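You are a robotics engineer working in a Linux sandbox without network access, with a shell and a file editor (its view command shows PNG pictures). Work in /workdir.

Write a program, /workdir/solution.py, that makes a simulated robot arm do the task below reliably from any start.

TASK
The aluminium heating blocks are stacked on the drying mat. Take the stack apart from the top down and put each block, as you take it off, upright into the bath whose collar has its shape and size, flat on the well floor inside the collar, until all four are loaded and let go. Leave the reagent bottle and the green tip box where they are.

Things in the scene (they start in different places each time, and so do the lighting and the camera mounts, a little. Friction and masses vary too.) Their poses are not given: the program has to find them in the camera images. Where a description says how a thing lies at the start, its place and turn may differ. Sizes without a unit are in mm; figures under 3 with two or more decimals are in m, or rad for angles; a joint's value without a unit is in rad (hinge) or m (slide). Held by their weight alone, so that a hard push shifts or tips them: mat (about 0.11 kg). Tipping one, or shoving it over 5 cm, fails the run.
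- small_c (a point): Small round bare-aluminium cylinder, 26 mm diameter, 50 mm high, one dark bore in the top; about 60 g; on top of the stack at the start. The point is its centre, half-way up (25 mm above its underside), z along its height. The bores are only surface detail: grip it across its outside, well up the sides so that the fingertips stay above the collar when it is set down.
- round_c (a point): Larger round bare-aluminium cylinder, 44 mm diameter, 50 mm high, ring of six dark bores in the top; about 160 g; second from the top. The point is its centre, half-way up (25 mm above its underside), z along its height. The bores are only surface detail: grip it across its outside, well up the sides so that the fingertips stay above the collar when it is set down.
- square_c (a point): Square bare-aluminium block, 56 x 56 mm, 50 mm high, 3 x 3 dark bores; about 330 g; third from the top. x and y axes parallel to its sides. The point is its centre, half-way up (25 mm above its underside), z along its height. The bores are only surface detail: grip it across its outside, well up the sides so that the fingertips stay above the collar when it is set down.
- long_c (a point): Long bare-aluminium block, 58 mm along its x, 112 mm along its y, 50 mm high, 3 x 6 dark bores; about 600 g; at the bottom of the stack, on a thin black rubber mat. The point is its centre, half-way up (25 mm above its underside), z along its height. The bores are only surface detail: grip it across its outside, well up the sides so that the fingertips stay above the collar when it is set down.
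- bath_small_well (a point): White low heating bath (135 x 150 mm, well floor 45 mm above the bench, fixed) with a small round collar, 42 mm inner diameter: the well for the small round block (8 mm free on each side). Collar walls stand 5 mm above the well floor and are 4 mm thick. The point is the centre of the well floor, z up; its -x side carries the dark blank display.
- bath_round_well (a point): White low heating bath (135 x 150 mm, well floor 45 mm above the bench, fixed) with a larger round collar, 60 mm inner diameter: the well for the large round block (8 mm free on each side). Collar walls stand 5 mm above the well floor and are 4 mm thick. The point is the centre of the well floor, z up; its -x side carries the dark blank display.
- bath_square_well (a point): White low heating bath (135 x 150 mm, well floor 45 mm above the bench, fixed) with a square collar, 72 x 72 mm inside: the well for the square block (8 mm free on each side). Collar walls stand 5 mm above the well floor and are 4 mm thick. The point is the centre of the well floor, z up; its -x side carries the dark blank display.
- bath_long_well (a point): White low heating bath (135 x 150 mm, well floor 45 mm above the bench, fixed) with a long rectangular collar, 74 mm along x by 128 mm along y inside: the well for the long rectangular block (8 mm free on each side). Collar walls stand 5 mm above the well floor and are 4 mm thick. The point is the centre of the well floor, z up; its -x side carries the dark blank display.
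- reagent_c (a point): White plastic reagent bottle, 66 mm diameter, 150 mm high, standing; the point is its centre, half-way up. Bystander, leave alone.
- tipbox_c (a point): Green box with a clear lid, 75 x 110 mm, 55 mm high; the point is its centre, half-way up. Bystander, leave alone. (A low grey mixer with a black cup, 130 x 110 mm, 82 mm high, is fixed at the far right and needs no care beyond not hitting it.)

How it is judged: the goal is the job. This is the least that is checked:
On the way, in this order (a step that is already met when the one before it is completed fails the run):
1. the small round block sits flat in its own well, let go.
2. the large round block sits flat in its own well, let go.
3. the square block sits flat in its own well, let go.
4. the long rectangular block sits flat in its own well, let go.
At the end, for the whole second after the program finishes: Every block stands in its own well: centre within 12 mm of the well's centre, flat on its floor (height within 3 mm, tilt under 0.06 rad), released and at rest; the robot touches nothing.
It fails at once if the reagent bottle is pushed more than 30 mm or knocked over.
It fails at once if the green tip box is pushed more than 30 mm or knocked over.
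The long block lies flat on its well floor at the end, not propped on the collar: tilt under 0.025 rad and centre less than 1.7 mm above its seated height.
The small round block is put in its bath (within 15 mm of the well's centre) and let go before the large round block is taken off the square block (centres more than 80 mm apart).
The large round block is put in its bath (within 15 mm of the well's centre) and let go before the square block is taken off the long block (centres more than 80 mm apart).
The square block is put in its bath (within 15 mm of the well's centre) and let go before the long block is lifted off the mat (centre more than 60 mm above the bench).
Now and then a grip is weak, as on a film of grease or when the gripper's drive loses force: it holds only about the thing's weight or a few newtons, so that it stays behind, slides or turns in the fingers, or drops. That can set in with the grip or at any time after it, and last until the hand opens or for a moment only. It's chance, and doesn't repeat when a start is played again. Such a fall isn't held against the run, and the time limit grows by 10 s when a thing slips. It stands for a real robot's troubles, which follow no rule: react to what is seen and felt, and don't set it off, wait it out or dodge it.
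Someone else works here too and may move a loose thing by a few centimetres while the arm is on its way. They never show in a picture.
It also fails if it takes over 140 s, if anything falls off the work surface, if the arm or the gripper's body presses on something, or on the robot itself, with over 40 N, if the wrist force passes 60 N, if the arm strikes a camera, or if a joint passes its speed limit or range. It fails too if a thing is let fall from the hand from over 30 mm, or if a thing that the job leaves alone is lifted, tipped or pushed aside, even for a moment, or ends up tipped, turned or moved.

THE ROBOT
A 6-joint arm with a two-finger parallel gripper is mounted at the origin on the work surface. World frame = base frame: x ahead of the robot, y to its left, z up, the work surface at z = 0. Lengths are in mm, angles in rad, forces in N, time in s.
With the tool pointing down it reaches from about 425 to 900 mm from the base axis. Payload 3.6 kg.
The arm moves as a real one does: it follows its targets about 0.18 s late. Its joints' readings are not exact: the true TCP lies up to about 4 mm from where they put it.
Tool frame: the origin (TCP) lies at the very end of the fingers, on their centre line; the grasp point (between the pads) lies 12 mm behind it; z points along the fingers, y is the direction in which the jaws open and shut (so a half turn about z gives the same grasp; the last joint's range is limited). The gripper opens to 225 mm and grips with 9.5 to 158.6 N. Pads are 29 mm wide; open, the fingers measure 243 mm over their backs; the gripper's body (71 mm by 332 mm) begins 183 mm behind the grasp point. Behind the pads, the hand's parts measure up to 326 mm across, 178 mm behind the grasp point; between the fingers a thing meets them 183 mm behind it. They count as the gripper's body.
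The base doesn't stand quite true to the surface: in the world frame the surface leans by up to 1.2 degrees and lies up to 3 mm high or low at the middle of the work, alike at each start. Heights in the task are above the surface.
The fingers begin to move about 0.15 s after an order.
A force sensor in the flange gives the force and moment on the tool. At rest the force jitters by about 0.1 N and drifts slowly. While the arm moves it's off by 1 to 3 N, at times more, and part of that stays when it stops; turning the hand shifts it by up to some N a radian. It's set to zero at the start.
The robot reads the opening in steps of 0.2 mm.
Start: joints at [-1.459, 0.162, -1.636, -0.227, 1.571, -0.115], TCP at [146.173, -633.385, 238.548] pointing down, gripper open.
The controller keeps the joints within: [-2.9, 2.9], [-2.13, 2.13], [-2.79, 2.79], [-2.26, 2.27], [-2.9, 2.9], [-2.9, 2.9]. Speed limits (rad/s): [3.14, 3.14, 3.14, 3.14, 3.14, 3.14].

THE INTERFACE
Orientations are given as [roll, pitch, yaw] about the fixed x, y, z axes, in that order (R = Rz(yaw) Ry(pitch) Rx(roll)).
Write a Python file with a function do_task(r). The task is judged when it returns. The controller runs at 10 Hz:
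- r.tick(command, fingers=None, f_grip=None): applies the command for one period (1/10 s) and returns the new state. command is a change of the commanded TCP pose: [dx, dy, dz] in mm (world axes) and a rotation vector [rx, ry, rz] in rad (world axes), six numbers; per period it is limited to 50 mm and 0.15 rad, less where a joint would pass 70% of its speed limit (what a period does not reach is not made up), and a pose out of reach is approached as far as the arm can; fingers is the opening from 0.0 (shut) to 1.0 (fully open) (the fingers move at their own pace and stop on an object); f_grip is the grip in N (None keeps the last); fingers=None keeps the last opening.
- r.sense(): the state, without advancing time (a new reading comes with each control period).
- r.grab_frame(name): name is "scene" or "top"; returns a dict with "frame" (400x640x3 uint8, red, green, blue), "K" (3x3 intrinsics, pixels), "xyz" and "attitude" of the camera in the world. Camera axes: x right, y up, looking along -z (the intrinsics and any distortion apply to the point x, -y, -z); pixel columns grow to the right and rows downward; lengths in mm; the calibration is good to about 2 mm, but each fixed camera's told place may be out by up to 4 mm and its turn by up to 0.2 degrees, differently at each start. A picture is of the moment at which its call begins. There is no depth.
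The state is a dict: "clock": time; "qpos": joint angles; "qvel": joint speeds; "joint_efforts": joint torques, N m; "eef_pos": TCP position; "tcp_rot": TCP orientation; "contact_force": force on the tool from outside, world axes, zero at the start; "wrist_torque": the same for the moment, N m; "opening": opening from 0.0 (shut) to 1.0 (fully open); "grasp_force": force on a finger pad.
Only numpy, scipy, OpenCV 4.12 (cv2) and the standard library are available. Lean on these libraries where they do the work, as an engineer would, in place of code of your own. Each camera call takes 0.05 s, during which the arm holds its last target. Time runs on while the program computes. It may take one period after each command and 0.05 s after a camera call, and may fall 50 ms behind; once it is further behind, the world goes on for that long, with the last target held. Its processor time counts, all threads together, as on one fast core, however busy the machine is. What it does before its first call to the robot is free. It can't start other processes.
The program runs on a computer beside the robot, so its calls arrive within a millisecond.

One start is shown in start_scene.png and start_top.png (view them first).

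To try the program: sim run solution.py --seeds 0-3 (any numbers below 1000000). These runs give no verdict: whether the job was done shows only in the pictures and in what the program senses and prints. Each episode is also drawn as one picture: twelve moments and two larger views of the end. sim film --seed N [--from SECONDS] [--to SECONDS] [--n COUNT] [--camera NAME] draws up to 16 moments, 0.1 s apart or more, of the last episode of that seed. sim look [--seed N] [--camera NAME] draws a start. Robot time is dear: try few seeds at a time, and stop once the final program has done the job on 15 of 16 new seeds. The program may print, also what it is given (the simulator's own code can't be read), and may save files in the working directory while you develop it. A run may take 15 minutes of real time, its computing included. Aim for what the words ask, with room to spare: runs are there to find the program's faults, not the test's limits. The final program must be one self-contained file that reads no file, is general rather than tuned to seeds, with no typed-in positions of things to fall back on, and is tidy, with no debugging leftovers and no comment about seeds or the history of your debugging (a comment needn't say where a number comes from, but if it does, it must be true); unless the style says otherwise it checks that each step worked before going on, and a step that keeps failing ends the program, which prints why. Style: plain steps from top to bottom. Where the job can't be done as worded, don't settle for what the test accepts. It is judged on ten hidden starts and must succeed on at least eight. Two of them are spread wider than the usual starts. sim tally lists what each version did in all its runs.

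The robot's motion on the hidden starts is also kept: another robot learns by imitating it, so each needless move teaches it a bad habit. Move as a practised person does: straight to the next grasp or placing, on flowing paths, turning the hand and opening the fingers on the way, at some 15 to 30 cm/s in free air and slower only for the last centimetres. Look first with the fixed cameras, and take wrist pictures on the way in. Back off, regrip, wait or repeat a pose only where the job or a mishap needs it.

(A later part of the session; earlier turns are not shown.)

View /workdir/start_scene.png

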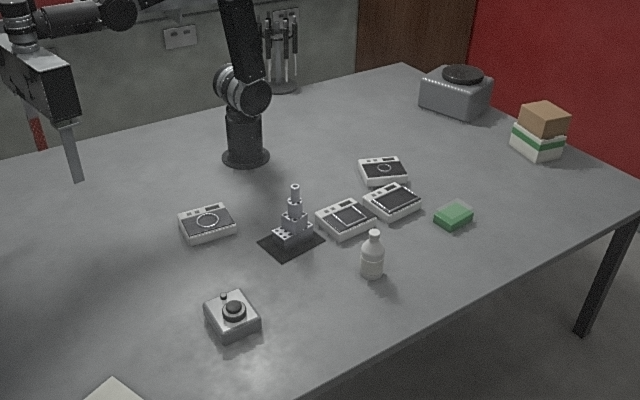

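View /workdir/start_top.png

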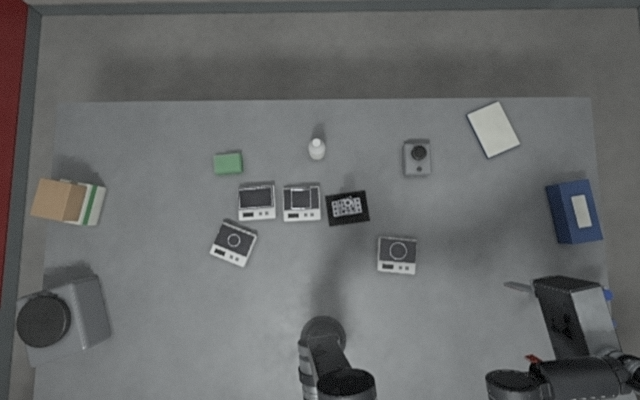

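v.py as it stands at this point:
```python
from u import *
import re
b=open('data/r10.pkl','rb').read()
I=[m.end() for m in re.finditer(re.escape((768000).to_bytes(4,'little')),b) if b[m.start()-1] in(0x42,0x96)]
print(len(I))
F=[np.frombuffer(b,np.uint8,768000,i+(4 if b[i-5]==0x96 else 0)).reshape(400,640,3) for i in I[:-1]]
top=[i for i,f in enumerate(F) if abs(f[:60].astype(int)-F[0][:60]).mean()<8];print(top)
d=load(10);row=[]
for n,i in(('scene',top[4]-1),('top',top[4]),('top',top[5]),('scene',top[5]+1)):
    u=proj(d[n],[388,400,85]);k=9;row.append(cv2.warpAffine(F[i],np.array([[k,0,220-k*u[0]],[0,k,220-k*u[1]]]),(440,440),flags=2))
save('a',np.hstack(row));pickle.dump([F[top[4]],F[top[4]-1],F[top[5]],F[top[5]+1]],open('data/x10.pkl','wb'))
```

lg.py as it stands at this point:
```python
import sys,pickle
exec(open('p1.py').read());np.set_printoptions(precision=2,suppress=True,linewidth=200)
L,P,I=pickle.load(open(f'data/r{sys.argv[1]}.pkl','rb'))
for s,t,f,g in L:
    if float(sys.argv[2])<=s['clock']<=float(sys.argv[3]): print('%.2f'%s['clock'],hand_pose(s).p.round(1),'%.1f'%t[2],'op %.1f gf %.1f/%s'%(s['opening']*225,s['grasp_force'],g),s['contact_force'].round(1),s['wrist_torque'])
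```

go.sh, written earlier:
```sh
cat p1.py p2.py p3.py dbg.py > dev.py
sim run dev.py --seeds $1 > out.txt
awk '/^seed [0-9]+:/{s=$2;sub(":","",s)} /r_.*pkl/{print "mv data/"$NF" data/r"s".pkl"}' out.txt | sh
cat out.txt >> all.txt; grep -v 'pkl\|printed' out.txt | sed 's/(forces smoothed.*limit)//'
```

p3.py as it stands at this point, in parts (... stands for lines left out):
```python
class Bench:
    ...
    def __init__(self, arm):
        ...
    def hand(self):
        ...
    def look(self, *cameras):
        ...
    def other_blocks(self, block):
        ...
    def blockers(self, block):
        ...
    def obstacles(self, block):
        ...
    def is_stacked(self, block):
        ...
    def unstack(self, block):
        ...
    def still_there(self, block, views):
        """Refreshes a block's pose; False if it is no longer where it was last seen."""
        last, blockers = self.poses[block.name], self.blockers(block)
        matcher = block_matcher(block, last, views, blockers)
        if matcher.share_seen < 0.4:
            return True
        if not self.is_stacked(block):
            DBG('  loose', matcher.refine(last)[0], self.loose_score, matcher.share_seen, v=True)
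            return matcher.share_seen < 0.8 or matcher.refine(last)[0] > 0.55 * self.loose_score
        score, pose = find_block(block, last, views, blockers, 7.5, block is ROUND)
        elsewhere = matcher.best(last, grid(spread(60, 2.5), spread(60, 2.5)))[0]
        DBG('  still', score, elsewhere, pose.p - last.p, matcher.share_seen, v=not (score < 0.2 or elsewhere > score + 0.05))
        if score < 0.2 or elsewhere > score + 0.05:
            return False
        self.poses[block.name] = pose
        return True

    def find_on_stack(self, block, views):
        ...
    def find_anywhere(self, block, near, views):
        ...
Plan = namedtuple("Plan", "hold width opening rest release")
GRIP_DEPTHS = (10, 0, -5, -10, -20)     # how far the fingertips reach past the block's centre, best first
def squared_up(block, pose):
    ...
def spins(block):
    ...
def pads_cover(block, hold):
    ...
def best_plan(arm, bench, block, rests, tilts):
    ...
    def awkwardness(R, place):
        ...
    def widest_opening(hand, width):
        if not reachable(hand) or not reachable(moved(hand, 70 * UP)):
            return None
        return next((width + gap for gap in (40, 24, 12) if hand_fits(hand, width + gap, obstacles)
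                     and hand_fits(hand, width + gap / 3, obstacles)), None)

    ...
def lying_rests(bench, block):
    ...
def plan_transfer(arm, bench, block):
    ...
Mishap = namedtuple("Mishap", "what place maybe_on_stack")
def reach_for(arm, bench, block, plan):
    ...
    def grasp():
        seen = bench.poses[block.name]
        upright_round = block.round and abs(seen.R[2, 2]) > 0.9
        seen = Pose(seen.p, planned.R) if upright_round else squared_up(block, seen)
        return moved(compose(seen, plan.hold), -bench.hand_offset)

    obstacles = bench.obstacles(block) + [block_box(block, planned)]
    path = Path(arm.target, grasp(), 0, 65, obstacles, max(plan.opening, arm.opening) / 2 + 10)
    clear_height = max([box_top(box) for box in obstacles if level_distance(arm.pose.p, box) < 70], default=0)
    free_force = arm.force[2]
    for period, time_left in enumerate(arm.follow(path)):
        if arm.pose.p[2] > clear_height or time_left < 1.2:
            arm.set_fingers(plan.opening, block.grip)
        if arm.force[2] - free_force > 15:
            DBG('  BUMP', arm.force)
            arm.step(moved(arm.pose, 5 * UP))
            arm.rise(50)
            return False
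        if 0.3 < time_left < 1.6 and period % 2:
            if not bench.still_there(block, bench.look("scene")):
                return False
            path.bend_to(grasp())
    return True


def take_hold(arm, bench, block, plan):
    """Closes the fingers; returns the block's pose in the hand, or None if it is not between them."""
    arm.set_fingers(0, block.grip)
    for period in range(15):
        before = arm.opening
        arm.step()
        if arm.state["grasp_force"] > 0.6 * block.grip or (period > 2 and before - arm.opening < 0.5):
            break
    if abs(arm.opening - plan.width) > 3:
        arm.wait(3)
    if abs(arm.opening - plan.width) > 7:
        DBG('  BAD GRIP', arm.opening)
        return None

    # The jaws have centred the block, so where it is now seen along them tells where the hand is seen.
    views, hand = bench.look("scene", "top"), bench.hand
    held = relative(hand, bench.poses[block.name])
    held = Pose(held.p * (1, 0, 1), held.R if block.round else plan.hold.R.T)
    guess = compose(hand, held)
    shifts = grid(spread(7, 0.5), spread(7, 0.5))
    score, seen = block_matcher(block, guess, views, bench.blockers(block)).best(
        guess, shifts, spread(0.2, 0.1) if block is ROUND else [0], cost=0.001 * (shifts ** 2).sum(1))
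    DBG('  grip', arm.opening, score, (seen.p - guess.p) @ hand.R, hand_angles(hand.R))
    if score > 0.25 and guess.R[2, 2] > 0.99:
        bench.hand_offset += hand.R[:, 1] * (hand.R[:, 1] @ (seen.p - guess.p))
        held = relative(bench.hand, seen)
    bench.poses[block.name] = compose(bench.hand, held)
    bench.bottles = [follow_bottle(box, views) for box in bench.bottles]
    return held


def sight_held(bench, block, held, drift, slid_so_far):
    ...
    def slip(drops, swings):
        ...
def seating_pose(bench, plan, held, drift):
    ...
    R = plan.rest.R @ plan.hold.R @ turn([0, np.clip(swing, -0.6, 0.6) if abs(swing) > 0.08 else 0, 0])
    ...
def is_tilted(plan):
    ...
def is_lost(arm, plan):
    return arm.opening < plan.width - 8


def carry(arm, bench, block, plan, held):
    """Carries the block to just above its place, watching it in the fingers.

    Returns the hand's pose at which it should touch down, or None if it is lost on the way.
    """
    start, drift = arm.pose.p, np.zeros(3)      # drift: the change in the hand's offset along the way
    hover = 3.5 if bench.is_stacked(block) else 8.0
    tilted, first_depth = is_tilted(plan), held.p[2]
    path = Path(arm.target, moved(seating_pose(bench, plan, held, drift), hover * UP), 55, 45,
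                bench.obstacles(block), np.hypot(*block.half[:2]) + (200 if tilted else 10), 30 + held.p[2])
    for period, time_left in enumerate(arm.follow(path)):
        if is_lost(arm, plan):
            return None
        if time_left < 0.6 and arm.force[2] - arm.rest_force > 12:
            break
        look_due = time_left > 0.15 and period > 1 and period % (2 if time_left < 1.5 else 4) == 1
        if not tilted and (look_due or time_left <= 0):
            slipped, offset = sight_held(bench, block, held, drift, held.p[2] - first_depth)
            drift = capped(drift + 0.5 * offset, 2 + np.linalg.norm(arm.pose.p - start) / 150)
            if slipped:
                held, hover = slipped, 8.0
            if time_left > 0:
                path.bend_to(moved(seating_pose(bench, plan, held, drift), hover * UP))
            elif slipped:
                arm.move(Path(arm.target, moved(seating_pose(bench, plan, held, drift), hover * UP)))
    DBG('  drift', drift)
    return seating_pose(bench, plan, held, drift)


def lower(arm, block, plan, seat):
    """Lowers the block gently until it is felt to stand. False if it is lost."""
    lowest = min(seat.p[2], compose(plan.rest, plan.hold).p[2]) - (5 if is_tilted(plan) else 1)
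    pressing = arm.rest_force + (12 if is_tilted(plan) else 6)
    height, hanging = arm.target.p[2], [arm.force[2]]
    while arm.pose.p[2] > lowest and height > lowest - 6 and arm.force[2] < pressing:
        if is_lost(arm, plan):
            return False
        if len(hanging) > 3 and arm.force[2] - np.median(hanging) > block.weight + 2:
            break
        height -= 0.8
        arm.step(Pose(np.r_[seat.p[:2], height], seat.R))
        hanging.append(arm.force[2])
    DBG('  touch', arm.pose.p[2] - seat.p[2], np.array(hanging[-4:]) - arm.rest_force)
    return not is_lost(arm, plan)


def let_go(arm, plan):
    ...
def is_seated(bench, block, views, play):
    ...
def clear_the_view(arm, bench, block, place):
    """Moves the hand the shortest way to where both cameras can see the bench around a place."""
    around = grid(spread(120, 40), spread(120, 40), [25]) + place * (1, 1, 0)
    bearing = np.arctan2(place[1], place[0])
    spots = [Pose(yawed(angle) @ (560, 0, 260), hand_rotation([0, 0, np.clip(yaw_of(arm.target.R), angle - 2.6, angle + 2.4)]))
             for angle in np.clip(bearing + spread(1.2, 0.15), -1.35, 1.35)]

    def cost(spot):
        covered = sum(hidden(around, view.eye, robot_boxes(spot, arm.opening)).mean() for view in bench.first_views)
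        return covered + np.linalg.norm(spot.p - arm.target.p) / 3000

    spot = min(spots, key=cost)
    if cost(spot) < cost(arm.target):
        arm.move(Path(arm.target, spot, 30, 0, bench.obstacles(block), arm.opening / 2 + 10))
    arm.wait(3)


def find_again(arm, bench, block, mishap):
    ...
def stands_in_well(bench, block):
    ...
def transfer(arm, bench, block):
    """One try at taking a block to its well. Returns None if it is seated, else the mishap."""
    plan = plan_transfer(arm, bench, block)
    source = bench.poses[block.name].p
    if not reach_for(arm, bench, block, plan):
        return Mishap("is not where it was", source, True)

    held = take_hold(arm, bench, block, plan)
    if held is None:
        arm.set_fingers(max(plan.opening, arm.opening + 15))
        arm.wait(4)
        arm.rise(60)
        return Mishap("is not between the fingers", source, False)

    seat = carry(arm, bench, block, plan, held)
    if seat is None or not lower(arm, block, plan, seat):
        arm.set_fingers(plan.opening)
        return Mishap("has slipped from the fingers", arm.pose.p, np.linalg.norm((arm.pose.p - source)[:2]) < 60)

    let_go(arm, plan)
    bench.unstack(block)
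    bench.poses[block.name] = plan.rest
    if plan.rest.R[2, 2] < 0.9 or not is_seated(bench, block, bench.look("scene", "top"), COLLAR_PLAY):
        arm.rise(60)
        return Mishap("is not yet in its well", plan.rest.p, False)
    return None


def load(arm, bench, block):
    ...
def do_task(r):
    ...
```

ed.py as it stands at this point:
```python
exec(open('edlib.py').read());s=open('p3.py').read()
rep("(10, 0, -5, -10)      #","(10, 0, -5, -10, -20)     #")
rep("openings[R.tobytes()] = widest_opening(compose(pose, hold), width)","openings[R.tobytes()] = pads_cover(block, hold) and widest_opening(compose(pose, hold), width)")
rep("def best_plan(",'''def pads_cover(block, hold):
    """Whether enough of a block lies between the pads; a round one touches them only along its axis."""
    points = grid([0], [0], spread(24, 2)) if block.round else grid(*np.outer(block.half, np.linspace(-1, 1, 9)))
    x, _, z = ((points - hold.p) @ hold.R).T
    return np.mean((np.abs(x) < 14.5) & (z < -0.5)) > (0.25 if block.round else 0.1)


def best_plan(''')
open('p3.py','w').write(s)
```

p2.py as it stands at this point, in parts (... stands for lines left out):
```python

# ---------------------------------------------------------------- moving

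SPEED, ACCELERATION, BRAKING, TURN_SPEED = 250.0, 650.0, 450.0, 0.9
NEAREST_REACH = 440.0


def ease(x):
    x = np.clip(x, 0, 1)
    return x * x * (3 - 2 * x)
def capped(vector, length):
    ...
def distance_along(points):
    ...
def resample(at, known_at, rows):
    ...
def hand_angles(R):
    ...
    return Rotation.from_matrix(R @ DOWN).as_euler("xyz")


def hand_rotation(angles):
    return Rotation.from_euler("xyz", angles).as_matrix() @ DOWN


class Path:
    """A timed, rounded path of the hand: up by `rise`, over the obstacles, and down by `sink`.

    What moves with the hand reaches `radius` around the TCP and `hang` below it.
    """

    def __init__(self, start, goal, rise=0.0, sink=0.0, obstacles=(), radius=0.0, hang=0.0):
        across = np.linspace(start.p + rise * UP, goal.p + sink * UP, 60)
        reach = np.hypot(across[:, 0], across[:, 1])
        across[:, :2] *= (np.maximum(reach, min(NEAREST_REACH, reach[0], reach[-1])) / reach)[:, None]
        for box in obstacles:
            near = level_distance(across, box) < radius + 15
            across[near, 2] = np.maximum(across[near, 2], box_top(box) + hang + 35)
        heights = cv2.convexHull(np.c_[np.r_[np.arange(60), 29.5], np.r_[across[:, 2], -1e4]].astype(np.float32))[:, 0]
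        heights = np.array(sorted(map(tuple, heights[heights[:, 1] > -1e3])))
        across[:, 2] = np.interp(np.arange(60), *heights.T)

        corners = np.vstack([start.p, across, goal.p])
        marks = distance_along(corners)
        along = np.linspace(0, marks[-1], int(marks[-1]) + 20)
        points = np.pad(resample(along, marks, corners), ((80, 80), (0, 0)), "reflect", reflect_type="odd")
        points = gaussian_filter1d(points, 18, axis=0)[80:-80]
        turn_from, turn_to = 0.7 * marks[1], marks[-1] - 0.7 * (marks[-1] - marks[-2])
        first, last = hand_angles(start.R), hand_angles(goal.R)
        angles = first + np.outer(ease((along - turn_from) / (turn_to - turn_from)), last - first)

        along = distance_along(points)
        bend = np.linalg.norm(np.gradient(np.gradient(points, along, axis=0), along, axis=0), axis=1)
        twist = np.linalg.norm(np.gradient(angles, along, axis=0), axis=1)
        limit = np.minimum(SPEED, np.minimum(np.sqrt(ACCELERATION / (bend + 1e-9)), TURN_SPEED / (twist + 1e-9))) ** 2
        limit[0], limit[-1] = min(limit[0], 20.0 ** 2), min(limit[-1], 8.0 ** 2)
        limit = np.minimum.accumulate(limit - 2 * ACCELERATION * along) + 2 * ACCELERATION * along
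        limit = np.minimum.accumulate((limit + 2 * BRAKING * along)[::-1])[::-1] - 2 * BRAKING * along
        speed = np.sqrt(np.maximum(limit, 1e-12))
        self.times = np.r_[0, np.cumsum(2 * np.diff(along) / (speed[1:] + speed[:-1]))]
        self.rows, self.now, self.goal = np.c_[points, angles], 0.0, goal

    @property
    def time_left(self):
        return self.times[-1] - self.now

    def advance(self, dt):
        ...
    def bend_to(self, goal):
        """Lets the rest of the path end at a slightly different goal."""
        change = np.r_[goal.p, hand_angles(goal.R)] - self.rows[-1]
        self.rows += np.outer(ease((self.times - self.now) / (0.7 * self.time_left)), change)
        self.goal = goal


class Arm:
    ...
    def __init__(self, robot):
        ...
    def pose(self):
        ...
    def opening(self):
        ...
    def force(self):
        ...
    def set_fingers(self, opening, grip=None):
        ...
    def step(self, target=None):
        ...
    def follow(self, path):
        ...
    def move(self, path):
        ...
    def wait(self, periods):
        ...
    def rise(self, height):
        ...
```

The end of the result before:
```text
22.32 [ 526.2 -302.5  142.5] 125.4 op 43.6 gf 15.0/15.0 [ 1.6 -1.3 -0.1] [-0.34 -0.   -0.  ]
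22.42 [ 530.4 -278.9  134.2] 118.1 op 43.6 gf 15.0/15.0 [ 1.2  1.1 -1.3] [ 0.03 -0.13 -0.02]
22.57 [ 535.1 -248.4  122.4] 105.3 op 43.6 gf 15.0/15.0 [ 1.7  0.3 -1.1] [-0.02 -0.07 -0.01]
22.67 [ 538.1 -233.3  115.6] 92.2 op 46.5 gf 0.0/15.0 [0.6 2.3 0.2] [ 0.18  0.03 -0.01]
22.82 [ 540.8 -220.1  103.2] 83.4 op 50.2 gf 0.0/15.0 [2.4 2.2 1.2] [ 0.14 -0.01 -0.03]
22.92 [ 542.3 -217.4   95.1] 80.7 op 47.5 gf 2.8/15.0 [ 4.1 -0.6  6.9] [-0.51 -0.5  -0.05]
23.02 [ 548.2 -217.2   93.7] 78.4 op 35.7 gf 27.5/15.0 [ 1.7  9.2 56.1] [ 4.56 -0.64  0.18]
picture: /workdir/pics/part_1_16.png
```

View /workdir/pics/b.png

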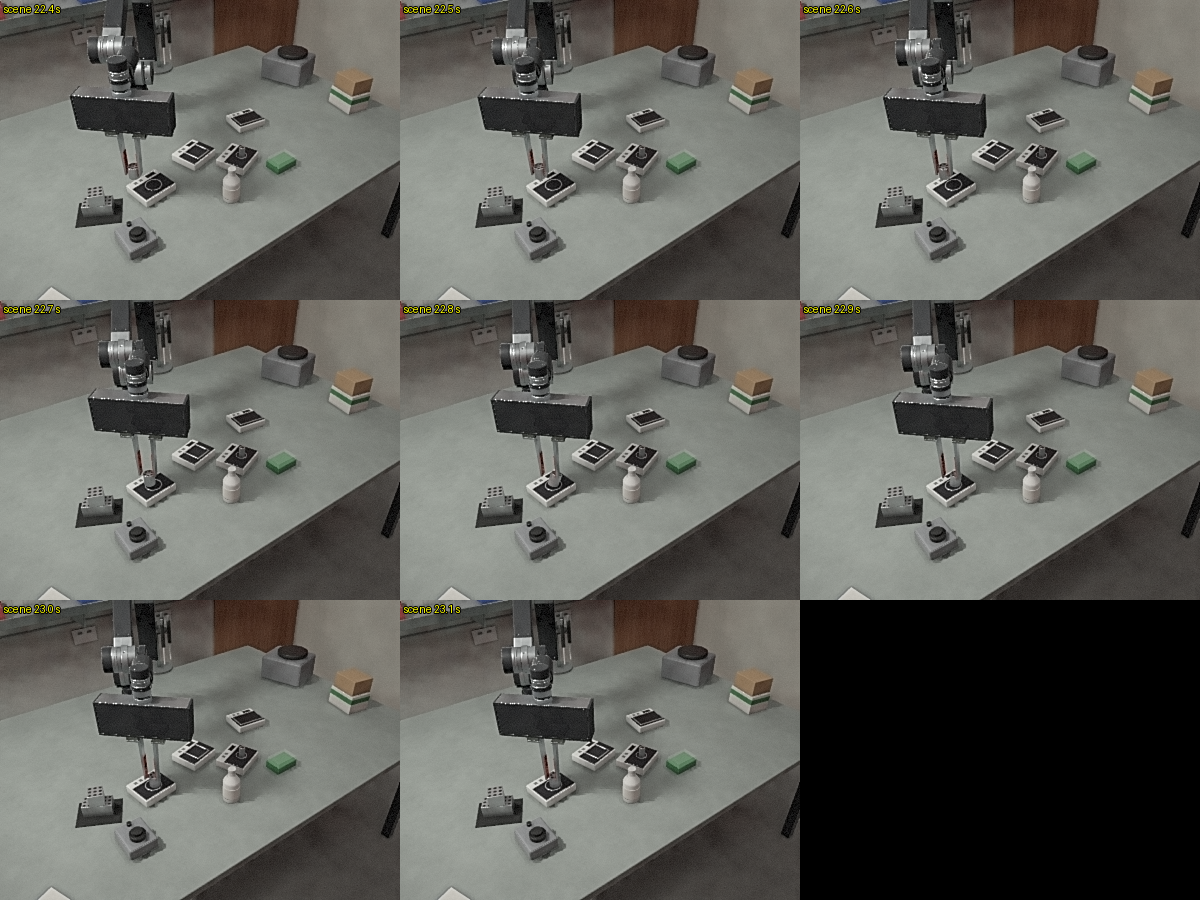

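```bash
cd /workdir; cat > ed.py <<'E'
exec(open('edlib.py').read());s=open('p2.py').read()
rep("    def rise(",'''    def stop_sinking(self):
        """Pulls up at once if the hand is on its way down; it lags its target and would sink on otherwise."""
        if self.target.p[2] < self.pose.p[2] - 1:
            self.step(Pose(np.r_[self.target.p[:2], self.pose.p[2] + 20], self.target.R))

    def rise(''')
open('p2.py','w').write(s)
s=open('p3.py').read()
rep("    return arm.opening < plan.width - 8",'''    return arm.opening < plan.width - 3 or (arm.state["grasp_force"] < 0.1 and abs(arm.opening - plan.width) > 1.5)''')
rep("    seat = carry(arm","    plan = plan._replace(width=min(plan.width, arm.opening))\n    seat = carry(arm")
rep("        arm.set_fingers(plan.opening)\n        return Mishap","        arm.set_fingers(plan.opening)\n        arm.stop_sinking()\n        return Mishap")
rep('        return Mishap("is not where','        arm.stop_sinking()\n        return Mishap("is not where')
rep("            arm.step(moved(arm.pose, 5 * UP))\n            arm.rise(50)","            arm.stop_sinking()\n            arm.rise(40)")
rep("if plan.rest.R[2, 2] < 0.9 or not is_seated","if is_tilted(plan) or not is_seated")
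rep("""for gap in (40, 24, 12) if hand_fits(hand, width + gap, obstacles)""","""for gap in (40, 24, 14, 8) if hand_fits(hand, width + 1.3 * gap, obstacles)""")
rep("(10, 0, -5, -10, -20)     #","(10, 5, 0, -5, -10, -20)      #")
rep("""    score, seen = block_matcher(block, guess, views, bench.blockers(block)).best(
        guess, shifts, spread(0.2, 0.1) if block is ROUND else [0], cost=0.001 * (shifts ** 2).sum(1))
""","""    matcher = block_matcher(block, guess, views, bench.blockers(block))
    score, seen = matcher.best(guess, shifts, spread(0.2, 0.1) if block is ROUND else [0],
                               cost=0.001 * (shifts ** 2).sum(1))
    off_centre = np.outer(np.r_[-50:-11, 12:51], hand.R[:, 0])
    DBG('  offc', score, matcher.best(guess, off_centre + seen.p - guess.p)[0], matcher.share_seen, v=True)
    if not block.round and matcher.best(seen, off_centre)[0] > max(score + 0.08, 0.4):
        return None
""")
rep("or None if it is not between them.","or None if it is not squarely between them.")
rep('"is not between the fingers"','"is not squarely between the fingers"')
open('p3.py','w').write(s)
E
python3 ed.py; echo "DROP={44:13,56:13,58:12}" > inject.txt;  sh go.sh 16; sh go.sh 22-23
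```

```text
seed 16: ran (75.14 s, 9.89 s of it while the program computed)
  peaks : {'wrist_N': 11.99, 'joint_speed': 0.54}
    recon 1.13 0.15
    3.90   grip 25.68 0.46 [-0.71  2.83 -0.  ] [-0.   -0.   -0.79]
    7.65   drift [ 5.72 -2.55  0.  ]
    8.10   touch 3.05 [-1.46 -0.99 -0.97  5.27]
    8.30   SEATED? small round block 0.61 [2.13 1.51] 2.61
    12.65   grip 43.65 0.56 [0. 0. 0.] [-0.   -0.   -0.79]
    14.10 INJECT DROP
    The large round block has slipped from the fingers.
    16.75   ANYWHERE [[545.0, -164.0, 70.0], [581.0, -104.0, 25.0], [545.0, -122.0, 70.0], [581.0, -146.0, 70.0]] [0.37 0.04 0.18] [ 550.27 -164.84   68.2 ] [ 0.15  0.98 -0.11]
    20.94   grip 43.84 0.27 [ 0.08 -3.04  0.05] [-0.   -0.62 -1.7 ]
    24.14   drift [0. 0. 0.]
    25.34   touch 2.17 [-7.77 -7.24 -5.79  0.38]
    The large round block is not yet in its well.
    28.54   ANYWHERE [[526.0, -215.0, 70.0], [568.0, -215.0, 70.0], [598.0, -131.0, 25.0], [544.0, -251.0, 70.0]] [0.5] [ 537.8 -221.    70. ] [0. 0. 1.]
    28.54   SEATED? large round block 0.55 [-1.46 -5.84] 6.02
    31.31   grip 56.0 0.68 [ 0.36 -1.77  0.01] [ 0.01  0.01 -1.96]
    32.71 INJECT DROP
    The square block has slipped from the fingers.
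    34.91   ANYWHERE [[373.0, -153.0, 25.0], [379.0, -195.0, 25.0], [331.0, -147.0, 25.0], [325.0, -189.0, 25.0]] [0.66 0.17] [ 353.5  -182.66   28.  ] [-0.88 -0.48  0.  ]
    40.75   BAD GRIP 0.39
    The square block is not squarely between the fingers.
    44.25   ANYWHERE [[371.0, -153.0, 25.0], [383.0, -195.0, 25.0], [329.0, -147.0, 25.0], [329.0, -189.0, 25.0]] [0.66] [ 353.5  -182.66   28.  ] [-0.88 -0.48  0.  ]
    The square block is not where it was.
    47.42   ANYWHERE [[383.0, -165.0, 25.0], [347.0, -147.0, 25.0], [377.0, -207.0, 25.0], [329.0, -183.0, 25.0]] [0.48] [ 353.3  -182.66   28.  ] [-0.88 -0.48  0.  ]
    50.98   BAD GRIP 0.39
    The square block is not squarely between the fingers.
    54.48   ANYWHERE [[371.0, -153.0, 25.0], [383.0, -195.0, 25.0], [329.0, -147.0, 25.0], [329.0, -189.0, 25.0]] [0.66] [ 353.6  -182.86   28.  ] [-0.87 -0.49  0.  ]
    The square block is not where it was.
    57.62   ANYWHERE [[384.0, -165.0, 25.0], [354.0, -135.0, 25.0], [378.0, -207.0, 25.0], [336.0, -171.0, 25.0]] [0.47] [ 351.8  -181.66   28.  ] [-0.87 -0.49  0.  ]
    61.09   BAD GRIP 0.39
    The square block is not squarely between the fingers.
    64.59   ANYWHERE [[370.0, -152.0, 25.0], [382.0, -194.0, 25.0], [328.0, -146.0, 25.0], [328.0, -188.0, 25.0]] [0.66] [ 353.7  -183.06   28.  ] [-0.88 -0.48  0.  ]
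    69.20   BAD GRIP 0.39
    The square block is not squarely between the fingers.
    72.70   ANYWHERE [[372.0, -153.0, 25.0], [384.0, -195.0, 25.0], [330.0, -147.0, 25.0], [330.0, -189.0, 25.0]] [0.66] [ 353.5  -182.76   28.  ] [-0.88 -0.48  0.  ]
    Stopped: the square block could not be seated in its well.
seed 16 drawn, picture: /workdir/pics/film_51_16.png
1 run
seed 22: ran (32.25 s, 5.7 s of it while the program computed)
  peaks : {'wrist_N': 7.81, 'joint_speed': 0.32}
    recon 0.54 0.04
    4.07   grip 25.68 0.52 [0. 0. 0.] [-0.   -0.   -0.79]
    The small round block has slipped from the fingers.
    4.97   ON STACK 0.47 [ 1.36  1.46 -0.  ] [0.47 0.44 0.45 0.67]
    6.88   grip 25.68 0.57 [-1.41  0.71 -0.  ] [ 0.   -0.   -0.79]
    10.07   drift [ 1.8 -3.3  0. ]
    10.82   touch -0.03 [-1.3  -1.04 -0.89  4.32]
    11.03   SEATED? small round block 0.6 [ 0.63 -0.37] 0.73
    14.88   grip 43.65 0.57 [-0.35  1.77 -0.  ] [ 0.   -0.   -0.79]
    16.32 INJECT DROP
    The large round block has slipped from the fingers.
    18.57   ANYWHERE [[926.0, -132.0, 25.0], [908.0, -168.0, 25.0], [908.0, -96.0, 25.0], [884.0, -132.0, 25.0]] [ 0.42 -0.    0.22] [ 936.51 -136.53   22.  ] [0.34 0.94 0.  ]
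    The large round block is not where it was.
    Stopped: the large round block is nowhere to be seen.
seed 23: ran (77.92 s, 9.47 s of it while the program computed)
  peaks : {'wrist_N': 27.24, 'joint_speed': 0.38}
    recon 0.7 0.13
    6.24   grip 25.68 0.53 [-0.62 -0.93 -0.  ] [ 0.   -0.   -1.05]
    9.14   drift [-2.7 -2.1  0. ]
    9.89   touch 0.07 [-1.58 -1.21 -0.88  4.67]
    10.09   SEATED? small round block 0.69 [ 1.3  -1.09] 1.7
    13.64   grip 43.65 0.36 [1.05 1.18 0.  ] [ 0.   -0.   -1.05]
    15.14 INJECT DROP
    The large round block has slipped from the fingers.
    17.49   ANYWHERE [[461.0, 93.0, 70.0], [425.0, 111.0, 70.0], [479.0, 57.0, 70.0], [503.0, 93.0, 70.0]] [0.47 0.08] [471.73  81.62  70.  ] [0. 0. 1.]
    17.49   SEATED? large round block 0.47 [ 2.3  -4.05] 4.66
    20.25   grip 56.0 0.63 [ 0.06 -2.    0.  ] [ 0.   -0.   -1.54]
    21.65 INJECT DROP
    The square block has slipped from the fingers.
    23.85   ANYWHERE [[429.0, -99.0, 25.0], [459.0, -69.0, 25.0], [411.0, -63.0, 25.0], [465.0, -117.0, 70.0]] [0.73 0.08] [460.8  -95.18  25.  ] [ 0.35  0.94 -0.  ]
    27.58   grip 55.81 0.49 [-1.99  1.05  1.99] [ 0.    0.78 -1.93]
    30.58   drift [0. 0. 0.]
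    31.98   touch -0.22 [ 1.67  2.06  2.27 15.44]
    The square block is not yet in its well.
    34.88   ANYWHERE [[558.0, -385.0, 25.0], [552.0, -343.0, 25.0], [510.0, -385.0, 25.0], [516.0, -325.0, 25.0]] [0.55] [ 528.41 -361.97   25.  ] [ 0. -0. -1.]
    38.38   grip 56.0 0.45 [-0.12 -1.4  -0.12] [ 0.   -0.79 -2.48]
    41.58   drift [0. 0. 0.]
    43.27   touch -2.91 [-2.91 -2.77 -1.29  4.72]
    The square block is not yet in its well.
    46.27   ANYWHERE [[534.0, -343.0, 25.0], [564.0, -373.0, 25.0], [534.0, -403.0, 25.0], [498.0, -325.0, 25.0]] [0.66] [ 525.71 -363.87   28.  ] [0.79 0.62 0.  ]
    49.80   grip 56.0 0.33 [-0.61 -1.32 -0.62] [ 0.   -0.79 -2.48]
    52.90   drift [0. 0. 0.]
    54.60   touch -3.14 [-3.17 -2.7   2.18 17.29]
    The square block is not yet in its well.
    57.50   ANYWHERE [[337.0, -414.0, 70.0], [367.0, -444.0, 70.0], [373.0, -396.0, 70.0], [295.0, -420.0, 25.0]] [0.73] [ 355.5 -415.4   70. ] [0. 0. 1.]
    57.50   SEATED? square block 0.73 [-4.81 -2.3 ] 4.81
    63.70   grip 57.94 0.75 [-0.05 -0.5   0.  ] [ 0.   -0.   -1.67]
    65.05 INJECT DROP
    The long block has slipped from the fingers.
    67.50   ANYWHERE [[611.0, 126.0, 70.0], [605.0, 84.0, 70.0], [653.0, 120.0, 25.0], [605.0, 42.0, 70.0]] [ 0.53 -0.  ] [616.54  83.32  70.  ] [0. 0. 1.]
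    73.07   grip 63.15 0.4 [ 0.49  5.08 -0.  ] [ 0.   -0.   -1.86]
    74.57   drift [-1.8  0.9  0. ]
    75.52   touch 3.88 [-6.6  -6.18  0.06  7.16]
    75.62   SEATED? long block 0.47 [-3.32  1.58] 4.02
    All four blocks are in their wells.
seed 22 drawn, picture: /workdir/pics/film_53_22.png
seed 23 drawn, picture: /workdir/pics/film_53_23.png
2 run
```

```bash
cd /workdir; cat > v.py <<'E'
import pickle
exec(open('p1.py').read()+open('p2.py').read());np.set_printoptions(precision=2,suppress=True,linewidth=200)
L,P,I=pickle.load(open('data/r16.pkl','rb'))
for s,t,f,g in L[::3]:
    if 35<s['clock']<45 or 21<s['clock']<25.5:print('%.1f'%s['clock'],hand_pose(s).p,t,hand_angles(hand_pose(s).R),s['qpos'],abs(s['qvel']).max().round(2))
print(*[t for t in I['txt'] if 'loose' in t or 'offc' in t],sep='\n')
E
python3 v.py; python3 lg.py 23 72.3 73.6
```

```text
21.3 [ 544.05 -172.18   67.37] [ 551.4  -168.7    95.39] [-0.02 -0.62 -1.7 ] [-0.05  0.34 -2.21 -0.9   0.97  1.67] 0.38
21.6 [ 546.15 -171.3   121.74] [ 551.39 -168.73  161.59] [-0.01 -0.62 -1.7 ] [-0.05  0.22 -2.14 -0.72  0.97  1.67] 0.7
21.9 [ 546.24 -171.96  172.31] [ 550.5  -171.7   192.09] [-0.01 -0.54 -1.7 ] [-0.1   0.11 -2.06 -0.57  1.05  1.6 ] 0.69
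22.2 [ 543.65 -177.62  190.81] [ 547.88 -180.48  200.72] [-0.01 -0.29 -1.68] [-0.27  0.03 -2.01 -0.5   1.3   1.4 ] 0.9
22.5 [ 541.22 -186.87  198.28] [ 544.76 -190.89  199.59] [-0.01 -0.02 -1.65] [-0.46  0.03 -1.92 -0.36  1.56  1.19] 0.82
22.8 [ 538.55 -195.59  194.88] [ 542.47 -198.55  191.16] [-0.01  0.25 -1.63] [-0.63  0.1  -1.78 -0.16  1.79  0.98] 0.79
23.1 [ 536.77 -201.25  184.05] [ 541.18 -202.87  176.57] [-0.01  0.52 -1.61] [-0.76  0.25 -1.59  0.1   1.96  0.77] 0.96
23.4 [ 536.03 -204.6   167.51] [ 540.43 -205.38  154.61] [-0.    0.79 -1.58] [-0.84  0.47 -1.35  0.41  2.07  0.57] 1.09
23.7 [ 535.27 -206.34  134.54] [ 540.2  -206.14  103.07] [-0.    1.02 -1.56] [-0.89  0.71 -1.11  0.67  2.14  0.39] 0.5
24.0 [ 538.01 -209.42   90.09] [ 540.2  -206.14   70.39] [ 0.02  1.05 -1.55] [-0.89  0.79 -1.12  0.62  2.15  0.36] 0.24
24.3 [ 537.74 -210.05   71.77] [ 540.2  -206.14   66.95] [ 0.03  1.06 -1.55] [-0.9   0.81 -1.15  0.58  2.15  0.35] 0.04
24.6 [ 537.72 -210.13   68.2 ] [ 540.2  -206.14   64.55] [ 0.03  1.06 -1.55] [-0.9   0.81 -1.15  0.57  2.15  0.35] 0.02
24.9 [ 537.7  -210.06   65.63] [ 540.2  -206.14   62.15] [ 0.03  1.06 -1.55] [-0.9   0.81 -1.16  0.57  2.16  0.35] 0.02
25.2 [ 537.71 -210.03   63.25] [ 540.2  -206.14   59.75] [ 0.03  1.06 -1.55] [-0.9   0.81 -1.16  0.56  2.16  0.35] 0.02
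36.3 [ 420.02 -361.37  254.  ] [ 417.92 -338.52  237.89] [ 0.    0.01 -1.58] [-0.86 -0.04 -1.82 -0.19  1.59  0.72] 0.45
36.6 [ 410.74 -333.29  228.41] [ 408.95 -312.69  214.57] [ 0.   -0.08 -1.4 ] [-0.8  -0.14 -2.03 -0.38  1.54  0.6 ] 0.8
36.9 [ 403.49 -311.52  208.45] [ 402.48 -294.05  197.74] [ 0.   -0.2  -1.17] [-0.76 -0.24 -2.27 -0.63  1.51  0.4 ] 0.93
37.2 [ 397.39 -294.11  192.04] [ 396.79 -277.63  182.91] [-0.   -0.32 -0.92] [-0.76 -0.3  -2.51 -0.94  1.53  0.15] 1.08
37.5 [ 392.8  -278.73  180.08] [ 391.38 -262.04  168.83] [-0.   -0.43 -0.68] [-0.84 -0.31 -2.73 -1.26  1.65 -0.14] 1.08
37.8 [ 394.49 -273.51  193.56] [ 385.96 -246.44  154.75] [ 0.01 -0.52 -0.43] [-1.   -0.39 -2.78 -1.25  1.85 -0.5 ] 1.33
38.2 [ 386.53 -259.33  191.17] [ 378.23 -224.15  134.63] [ 0.02 -0.64 -0.13] [-1.26 -0.53 -2.78 -0.95  2.16 -1.05] 1.37
38.5 [ 378.97 -237.02  169.96] [ 369.92 -200.2   112.85] [ 0.03 -0.77  0.13] [-1.44 -0.55 -2.7  -0.52  2.34 -1.6 ] 1.69
39.0 [ 368.97 -207.17  136.21] [ 361.49 -175.92   55.98] [ 0.04 -0.91  0.42] [-1.51 -0.31 -2.53 -0.16  2.39 -2.16] 0.75
39.2 [ 367.6  -203.25   91.9 ] [ 361.46 -175.84   24.52] [ 0.03 -0.95  0.47] [-1.52 -0.13 -2.58 -0.31  2.39 -2.25] 0.55
39.5 [ 367.43 -201.81   74.97] [ 361.46 -175.84   22.99] [ 0.03 -0.95  0.48] [-1.52 -0.08 -2.61 -0.39  2.39 -2.25] 0.08
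39.9 [ 367.94 -201.16   73.63] [ 361.46 -175.84   22.99] [ 0.03 -0.95  0.47] [-1.52 -0.07 -2.62 -0.4   2.39 -2.25] 0.01
40.1 [ 368.14 -201.08   73.6 ] [ 361.46 -175.84   22.99] [ 0.03 -0.95  0.47] [-1.52 -0.07 -2.62 -0.4   2.39 -2.25] 0.01
40.5 [ 368.2  -201.06   73.62] [ 361.46 -175.84   22.99] [ 0.03 -0.95  0.47] [-1.52 -0.07 -2.62 -0.4   2.39 -2.26] 0.0
40.8 [ 368.21 -201.07   73.63] [ 361.46 -175.84   22.99] [ 0.03 -0.95  0.47] [-1.52 -0.07 -2.62 -0.4   2.39 -2.25] 0.0
41.0 [ 368.21 -201.08   73.63] [ 361.46 -175.84   22.99] [ 0.03 -0.95  0.47] [-1.52 -0.07 -2.62 -0.4   2.39 -2.26] 0.0
41.4 [ 368.06 -198.31   74.51] [ 361.46 -175.84   39.99] [ 0.04 -0.96  0.47] [-1.52 -0.08 -2.62 -0.39  2.39 -2.26] 0.34
41.6 [ 367.99 -197.76  106.17] [ 361.46 -175.84   78.45] [ 0.04 -0.96  0.46] [-1.52 -0.18 -2.55 -0.22  2.39 -2.25] 0.61
42.0 [ 367.98 -198.56  128.6 ] [ 361.46 -175.84   82.99] [ 0.04 -0.96  0.46] [-1.52 -0.24 -2.5  -0.11  2.39 -2.25] 0.12
42.2 [ 368.08 -200.73  136.15] [ 361.8  -177.76   99.86] [ 0.03 -0.95  0.47] [-1.52 -0.26 -2.48 -0.08  2.39 -2.26] 0.24
42.5 [ 371.2  -217.47  168.69] [ 368.54 -216.35  140.46] [ 0.02 -0.93  0.48] [-1.5  -0.29 -2.4  -0.    2.38 -2.22] 0.53
42.9 [ 377.46 -259.54  203.  ] [ 376.45 -261.69  171.21] [ 0.03 -0.72  0.48] [-1.37 -0.3  -2.28 -0.11  2.25 -1.96] 0.95
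43.1 [ 384.11 -300.13  233.18] [ 383.25 -300.61  197.61] [ 0.02 -0.45  0.49] [-1.19 -0.27 -2.13 -0.2   2.02 -1.7 ] 0.83
43.5 [ 392.06 -343.6   263.01] [ 391.26 -346.49  228.72] [ 0.01 -0.19  0.49] [-1.01 -0.17 -1.93 -0.18  1.76 -1.5 ] 0.89
43.8 [ 400.72 -390.11  295.35] [ 398.03 -385.25  255.01] [0.   0.03 0.49] [-0.9  -0.04 -1.69 -0.06  1.55 -1.39] 0.62
44.0 [ 405.03 -414.93  311.81] [ 399.32 -392.61  260.  ] [0.   0.08 0.49] [-0.88  0.02 -1.58 -0.    1.5  -1.37] 0.13
3.90   offc 0.46 0.32 0.48
12.65   offc 0.56 0.15 0.62
18.89   loose 0.34 0.39 1.0
19.14   loose 0.31 0.39 1.0
19.39   loose 0.41 0.39 1.0
19.64   loose 0.38 0.39 1.0
19.89   loose 0.36 0.39 0.92
20.94   offc 0.27 -0.06 0.62
31.31   offc 0.68 0.33 0.57
37.80   loose 0.45 0.59 1.0
38.05   loose 0.38 0.59 1.0
38.30   loose 0.42 0.59 1.0
38.55   loose 0.36 0.59 1.0
38.80   loose 0.37 0.59 1.0
46.02   loose 0.59 0.56 1.0
46.27   loose 0.61 0.56 1.0
46.52   loose 0.39 0.56 1.0
46.77   loose 0.31 0.56 1.0
48.77   loose 0.33 0.34 1.0
49.02   loose 0.4 0.34 1.0
56.23   loose 0.59 0.56 1.0
56.48   loose 0.61 0.56 1.0
56.73   loose 0.41 0.56 1.0
56.98   loose 0.29 0.56 1.0
58.89   loose 0.34 0.33 1.0
59.14   loose 0.38 0.33 1.0
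66.25   loose 0.59 0.57 1.0
66.50   loose 0.61 0.57 1.0
66.75   loose 0.42 0.57 1.0
67.00   loose 0.32 0.57 1.0
67.25   loose 0.43 0.57 1.0
72.37 [615.3  83.8  64.7] 60.0 op 97.9 gf 0.0/19.0 [ 0.1 -3.1 -1.1] [-0.06  0.01 -0.11]
72.47 [615.   83.5  62.6] 60.0 op 95.0 gf 0.0/19.0 [-0.5 -3.4  0.2] [-0.08  0.07 -0.12]
72.57 [614.8  83.4  61.6] 60.0 op 83.4 gf 0.0/19.0 [-0.4 -3.7  0.8] [-0.08  0.07 -0.11]
72.67 [614.7  83.2  61.2] 60.0 op 70.1 gf 0.0/19.0 [-1.1 -3.6  1.1] [-0.09  0.21 -0.1 ]
72.77 [614.6  83.2  61. ] 60.0 op 63.2 gf 18.3/19.0 [-0.4 -2.3  3.1] [ 0.19  0.04 -0.09]
72.87 [614.6  83.1  61. ] 60.0 op 63.2 gf 18.3/19.0 [-0.1 -2.5  3.2] [ 0.18  0.02 -0.09]
72.97 [614.6  83.1  61. ] 60.0 op 63.2 gf 18.3/19.0 [-0.4 -2.7  3.1] [ 0.18  0.04 -0.1 ]
73.07 [614.6  83.1  61. ] 60.0 op 63.2 gf 18.3/19.0 [-1.5 -2.3  3.5] [ 0.19  0.41 -0.11]
73.27 [614.6  83.1  60.9] 65.3 op 63.2 gf 18.4/19.0 [-1.7 -2.4  5.4] [ 0.2   0.57 -0.1 ]
73.37 [613.9  83.1  60.8] 77.0 op 63.2 gf 18.6/19.0 [ 1.5 -2.9  6. ] [ 0.1  -0.45 -0.08]
73.47 [608.5  83.   62.8] 93.2 op 63.2 gf 17.8/19.0 [ -2.5  -2.5 -11. ] [-0.05  0.42 -0.08]
73.57 [609.3  82.5  74.8] 105.3 op 63.2 gf 17.8/19.0 [ 0.4 -2.6 -6.1] [ 0.   -0.02 -0.1 ]
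```

```bash
cd /workdir; cat > ed.py <<'E'
exec(open('edlib.py').read());s=open('p2.py').read()
between("class Path:","    @property\n    def time_left",'''def way_across(start, end, obstacles, radius, hang):
    """Points from start to end, round the robot's base and stretched taut over the obstacles."""
    points, index = np.linspace(start, end, 60), np.arange(60)
    reach = np.hypot(points[:, 0], points[:, 1])
    points[:, :2] *= (np.maximum(reach, min(NEAREST_REACH, reach[0], reach[-1])) / reach)[:, None]
    for box in obstacles:
        near = level_distance(points, box) < radius + 15
        points[near, 2] = np.maximum(points[near, 2], box_top(box) + hang + 35)
    far_below = (30, -1e4)
    hull = cv2.convexHull(np.vstack([np.c_[index, points[:, 2]], far_below]).astype(np.float32), returnPoints=False)
    hull = np.sort(hull.ravel())[:-1]
    points[:, 2] = np.interp(index, hull, points[hull, 2])
    return points


def timing(points, angles):
    """The time at which each point is passed, within the limits on speed, acceleration and turning."""
    along = distance_along(points)
    bend = np.linalg.norm(np.gradient(np.gradient(points, along, axis=0), along, axis=0), axis=1) + 1e-9
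    twist = np.linalg.norm(np.gradient(angles, along, axis=0) / TURN_SPEEDS, axis=1) + 1e-9
    limit = np.minimum(SPEED ** 2, np.minimum(ACCELERATION / bend, 1 / twist ** 2))      # on the speed squared
    limit[0], limit[-1] = min(limit[0], 20.0 ** 2), min(limit[-1], 8.0 ** 2)
    limit = np.minimum.accumulate(limit - 2 * ACCELERATION * along) + 2 * ACCELERATION * along
    limit = np.minimum.accumulate((limit + 2 * BRAKING * along)[::-1])[::-1] - 2 * BRAKING * along
    speed = np.sqrt(np.maximum(limit, 1e-12))
    return np.r_[0, np.cumsum(2 * np.diff(along) / (speed[1:] + speed[:-1]))]


class Path:
    """A timed, rounded path of the hand: up by `rise`, over the obstacles, and down by `sink`.

    What moves with the hand reaches `radius` around the TCP and `hang` below it.
    """

    def __init__(self, start, goal, rise=0.0, sink=0.0, obstacles=(), radius=0.0, hang=0.0):
        across = way_across(start.p + rise * UP, goal.p + sink * UP, obstacles, radius, hang)
        corners = np.vstack([start.p, across, goal.p])
        marks = distance_along(corners)
        along = np.linspace(0, marks[-1], int(marks[-1]) + 20)
        points = np.pad(resample(along, marks, corners), ((80, 80), (0, 0)), "reflect", reflect_type="odd")
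        points = gaussian_filter1d(points, 18, axis=0)[80:-80]

        turn_from, turn_to = 0.7 * marks[1], marks[-1] - 0.7 * (marks[-1] - marks[-2])
        turned = ease((along - turn_from) / (turn_to - turn_from))
        angles = hand_angles(start.R) + np.outer(turned, hand_angles(goal.R) - hand_angles(start.R))

        # A tilting hand can fold the elbow too far on the way: bow the path outwards until it does not.
        for _ in range(6):
            poses = [Pose(p, hand_rotation(a)) for p, a in zip(points[::15], angles[::15])]
            if min(joint_angles(pose)[2] for pose in poses) > -2.74:
                break
            points += np.outer(30 * np.sin(np.pi * turned), capped(across[30] * (1, 1, 0), 1) + 0.5 * UP)
        self.rows, self.times, self.now = np.c_[points, angles], timing(points, angles), 0.0

''')
rep("        self.goal = goal\n","")
rep("SPEED, ACCELERATION, BRAKING, TURN_SPEED = 250.0, 650.0, 450.0, 0.9","SPEED, ACCELERATION, BRAKING = 250.0, 650.0, 450.0\nTURN_SPEEDS = (0.65, 0.65, 0.9)")
rep("    def stop_sinking(",'''    def settle(self):
        """Waits for the arm to stop, and takes its pose as the target: tilting moves end a little off."""
        for _ in range(10):
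            before = self.pose.p
            self.step()
            if np.linalg.norm(self.pose.p - before) < 0.4:
                break
        self.target = self.pose

    def trim_to(self, goal):
        self.settle()
        DBG('  trim', self.pose.p - goal.p, hand_angles(self.pose.R) - hand_angles(goal.R))
        self.move(Path(self.target, goal))

    def stop_sinking(''')
open('p2.py','w').write(s)
s=open('p3.py').read()
rep("""            path.bend_to(grasp())
    return True""","""            path.bend_to(grasp())
    if is_tilted(plan):
        arm.trim_to(grasp())
    return True""")
rep("    DBG('  drift', drift)\n","""    if tilted:
        arm.trim_to(moved(seating_pose(bench, plan, held, drift), hover * UP))
    DBG('  drift', drift, v=True)
""")
rep("arm.force[2] - arm.rest_force > 12:\n            break","arm.force[2] - arm.rest_force > 12:\n            return seating_pose(bench, plan, held, drift)")
rep("arm.opening / 2 + 10))\n    arm.wait(3)","arm.opening / 2 + 10))\n    arm.settle()")
rep("0.55 * self.loose","0.4 * self.loose")
rep("DBG('  touch', arm.pose.p[2] - seat.p[2], np.array(hanging[-4:]) - arm.rest_force)","DBG('  touch', arm.pose.p - seat.p, np.array(hanging[-2:]) - arm.rest_force)")
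rep("@ hand.R, hand_angles(hand.R))","@ hand.R, hand_angles(hand.R), v=score > .3)")
open('p3.py','w').write(s)
E
python3 ed.py; echo "DROP={56:13,58:11}" > inject.txt;  sh go.sh 16; rm inject.txt; sh go.sh 10;  sh go.sh 24-29
```

```text
seed 16: ran (77.03 s, 8.47 s of it while the program computed)
  peaks : {'wrist_N': 21.5, 'joint_speed': 0.37}
    recon 1.13 0.15
    8.40   touch [ 0.24 -0.05  0.05] [-0.75  4.86]
    8.60   SEATED? small round block 0.64 [ 0.46 -0.19] 0.5
    15.80   touch [ 0.18 -0.45  0.03] [-1.58  4.16]
    16.00   SEATED? large round block 0.6 [ 0.58 -0.8 ] 0.99
    20.15 INJECT DROP
    The square block has slipped from the fingers.
    22.75   ANYWHERE [[376.0, -175.0, 25.0], [370.0, -235.0, 25.0], [412.0, -193.0, 70.0], [412.0, -235.0, 70.0]] [0.69 0.23] [ 391.4  -213.88   28.  ] [-0.98 -0.2   0.  ]
    26.40   trim [-0.29 -0.72  0.21] [-0.  0.  0.]
    30.30   trim [ 0.19  0.46 -0.14] [ 0. -0. -0.]
    31.60   touch [ 0.06 -0.46  0.  ] [-3.37  3.06]
    The square block is not yet in its well.
    34.60   ANYWHERE [[356.0, -349.0, 25.0], [392.0, -367.0, 25.0], [380.0, -409.0, 25.0], [338.0, -385.0, 25.0]] [0.66] [ 363.09 -376.93   28.  ] [-0.48 -0.88  0.  ]
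    38.18   trim [ 0.06 -0.24  0.1 ] [0. 0. 0.]
    43.48   trim [ 0.2   0.16 -0.  ] [-0. -0.  0.]
    44.88   touch [-0.11 -0.01 -0.9 ] [-9.15  7.66]
    The square block is not yet in its well.
    48.48   ANYWHERE [[451.0, 56.0, 70.0], [487.0, 38.0, 70.0], [487.0, 80.0, 70.0], [433.0, 92.0, 70.0]] [0.71] [462.2  49.3  70. ] [0. 0. 1.]
    48.48   SEATED? square block 0.73 [ 4.71 -1.7 ] 4.85
    55.58 INJECT DROP
    The long block has slipped from the fingers.
    57.73   ANYWHERE [[397.0, -280.0, 70.0], [361.0, -262.0, 25.0], [367.0, -310.0, 70.0], [331.0, -292.0, 25.0]] [0.86 0.05] [ 365.59 -288.2    25.  ] [0. 0. 1.]
    The long block has slipped from the fingers.
    64.93   ANYWHERE [[376.0, -284.0, 70.0], [334.0, -278.0, 25.0], [412.0, -266.0, 70.0], [364.0, -242.0, 25.0]] [0.84] [ 360.97 -282.26   25.  ] [0. 0. 1.]
    74.53   touch [ 0.7   0.56 -0.05] [ 1.09 10.15]
    74.72   SEATED? long block 0.66 [1.4  0.88] 1.68
    All four blocks are in their wells.
seed 16 drawn, picture: /workdir/pics/film_54_16.png
1 run
seed 10: ran (40.52 s, 1.62 s of it while the program computed)
  peaks : {'wrist_N': 9.34, 'joint_speed': 0.27}
    recon 0.6 0.11
    The small round block has slipped from the fingers.
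    5.14   ON STACK 0.71 [-0.07  2.63 -0.  ] [0.71 0.53 0.59 0.7 ]
    The small round block has slipped from the fingers.
    8.02   ON STACK 0.68 [-0.97  1.43 -0.  ] [0.68 0.55 0.58 0.7 ]
    13.77   touch [ 0.31 -0.33  0.05] [-0.9   4.87]
    13.97   SEATED? small round block 0.58 [ 1.61 -0.82] 1.81
    22.47   touch [ 0.28 -0.19  0.06] [-0.96  5.5 ]
    22.67   SEATED? large round block 0.34 [3.14 0.69] 3.21
    30.47   touch [ 0.28 -0.38  0.09] [-3.75  1.92]
    30.67   SEATED? square block 0.63 [ 0.96 -1.01] 1.29
    38.02   touch [ 1.02 -0.02  0.11] [0.38 7.15]
    38.22   SEATED? long block 0.72 [2.29 0.34] 2.57
    All four blocks are in their wells.
seed 10 drawn, picture: /workdir/pics/film_55_10.png
1 run
seed 24: ran (33.24 s, 0.89 s of it while the program computed)
  peaks : {'wrist_N': 14.49, 'joint_speed': 0.28}
    recon 1.55 0.12
    8.99   touch [ 0.35 -0.11  0.07] [-1.21  4.87]
    9.19   SEATED? small round block 0.58 [1.36 1.57] 2.08
    15.74   touch [ 0.19 -0.15  0.  ] [-2.11  4.24]
    15.94   SEATED? large round block 0.43 [1.2  0.07] 1.2
    23.49   touch [ 0.86 -1.29  0.02] [ 0.8 11. ]
    23.69   SEATED? square block 0.6 [ 1.48 -1.62] 1.62
    30.74   touch [ 0.92 -0.73 -0.02] [-3.15  5.23]
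    30.94   SEATED? long block 0.81 [ 1.5  -0.32] 1.5
    All four blocks are in their wells.
seed 25: ran (37.76 s, 0.86 s of it while the program computed)
  peaks : {'wrist_N': 10.86, 'joint_speed': 0.33}
    recon 0.54 0.17
    8.01   touch [ 0.3  -0.14  0.08] [-0.68  5.68]
    8.21   SEATED? small round block 0.49 [2.75 1.4 ] 3.09
    16.71   touch [ 0.22 -0.21  0.04] [-1.58  4.13]
    16.91   SEATED? large round block 0.56 [ 0.94 -0.33] 1.0
    26.76   touch [ 0.46 -0.04  0.27] [-2.88  3.51]
    26.96   SEATED? square block 0.6 [ 1.53 -1.38] 2.72
    35.26   touch [ 0.95 -0.74  0.12] [0.98 8.22]
    35.46   SEATED? long block 0.76 [ 1.36 -0.56] 1.64
    All four blocks are in their wells.
seed 26: ran (30.34 s, 0.89 s of it while the program computed)
  peaks : {'wrist_N': 12.46, 'joint_speed': 0.28}
    recon 0.9 0.12
    8.24   touch [ 0.21 -0.26  0.  ] [-0.84  4.13]
    8.44   SEATED? small round block 0.67 [ 3.37 -0.58] 3.42
    14.19   touch [ 0.1  -0.84 -0.02] [-1.72  4.43]
    14.39   SEATED? large round block 0.69 [ 2.97 -2.06] 3.61
    20.99   touch [-0.55  0.65  0.07] [-4.31  3.47]
    21.19   SEATED? square block 0.49 [0.95 1.49] 1.77
    27.84   touch [ 0.57 -1.67 -0.03] [-1.96  6.52]
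    28.04   SEATED? long block 0.8 [ 0.96 -3.21] 3.36
    All four blocks are in their wells.
seed 27: ran (40.25 s, 0.9 s of it while the program computed)
  peaks : {'wrist_N': 10.45, 'joint_speed': 0.29}
    recon 0.61 0.12
    11.60   touch [ 0.18 -0.77  0.08] [-1.19  3.34]
    11.80   SEATED? small round block 0.62 [ 0.77 -0.62] 0.99
    19.70   touch [ 0.41 -0.4   0.12] [-2.42  3.37]
    19.90   SEATED? large round block 0.48 [ 2.11 -0.18] 2.12
    28.40   touch [ 0.73 -1.03 -0.02] [1.25 7.61]
    28.60   SEATED? square block 0.59 [ 0.79 -0.73] 1.35
    37.75   touch [ 1.11 -0.19  0.05] [-3.62  6.94]
    37.95   SEATED? long block 0.67 [1.56 0.41] 1.56
    All four blocks are in their wells.
seed 28: ran (30.96 s, 0.81 s of it while the program computed)
  peaks : {'wrist_N': 15.59, 'joint_speed': 0.24}
    recon 0.78 0.09
    8.71   touch [ 0.03 -0.04 -0.09] [-1.46  4.56]
    8.91   SEATED? small round block 0.58 [0.93 1.52] 1.78
    14.66   touch [ 0.17 -0.27 -0.04] [-1.93  4.35]
    14.86   SEATED? large round block 0.54 [ 0.97 -0.26] 1.0
    21.01   touch [ 0.14 -0.51  0.  ] [-3.62  3.28]
    21.21   SEATED? square block 0.75 [ 0.77 -1.36] 1.71
    28.46   touch [ 0.55 -0.81  2.17] [-7.79  1.53]
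    28.66   SEATED? long block 0.79 [-0.76 -1.37] 1.73
    All four blocks are in their wells.
seed 29: ran (31.46 s, 0.86 s of it while the program computed)
  peaks : {'wrist_N': 11.93, 'joint_speed': 0.25}
    recon 0.69 0.1
    7.86   touch [0.29 0.38 0.04] [-1.13  5.33]
    8.06   SEATED? small round block 0.52 [0.66 0.67] 0.94
    14.06   touch [0.   0.22 0.  ] [-1.84  4.28]
    14.26   SEATED? large round block 0.44 [2.42 0.95] 2.59
    21.21   touch [-0.23 -1.94 -0.03] [1.01 9.22]
    21.41   SEATED? square block 0.66 [ 0.61 -3.36] 3.36
    28.96   touch [-0.56  0.78  0.09] [-4.96  3.54]
    29.16   SEATED? long block 0.61 [0.96 1.49] 1.49
    All four blocks are in their wells.
seed 24 drawn, picture: /workdir/pics/film_61_24.png
seed 25 drawn, picture: /workdir/pics/film_61_25.png
seed 26 drawn, picture: /workdir/pics/film_61_26.png
seed 27 drawn, picture: /workdir/pics/film_61_27.png
seed 28 drawn, picture: /workdir/pics/film_61_28.png
seed 29 drawn, picture: /workdir/pics/film_61_29.png
6 run
```

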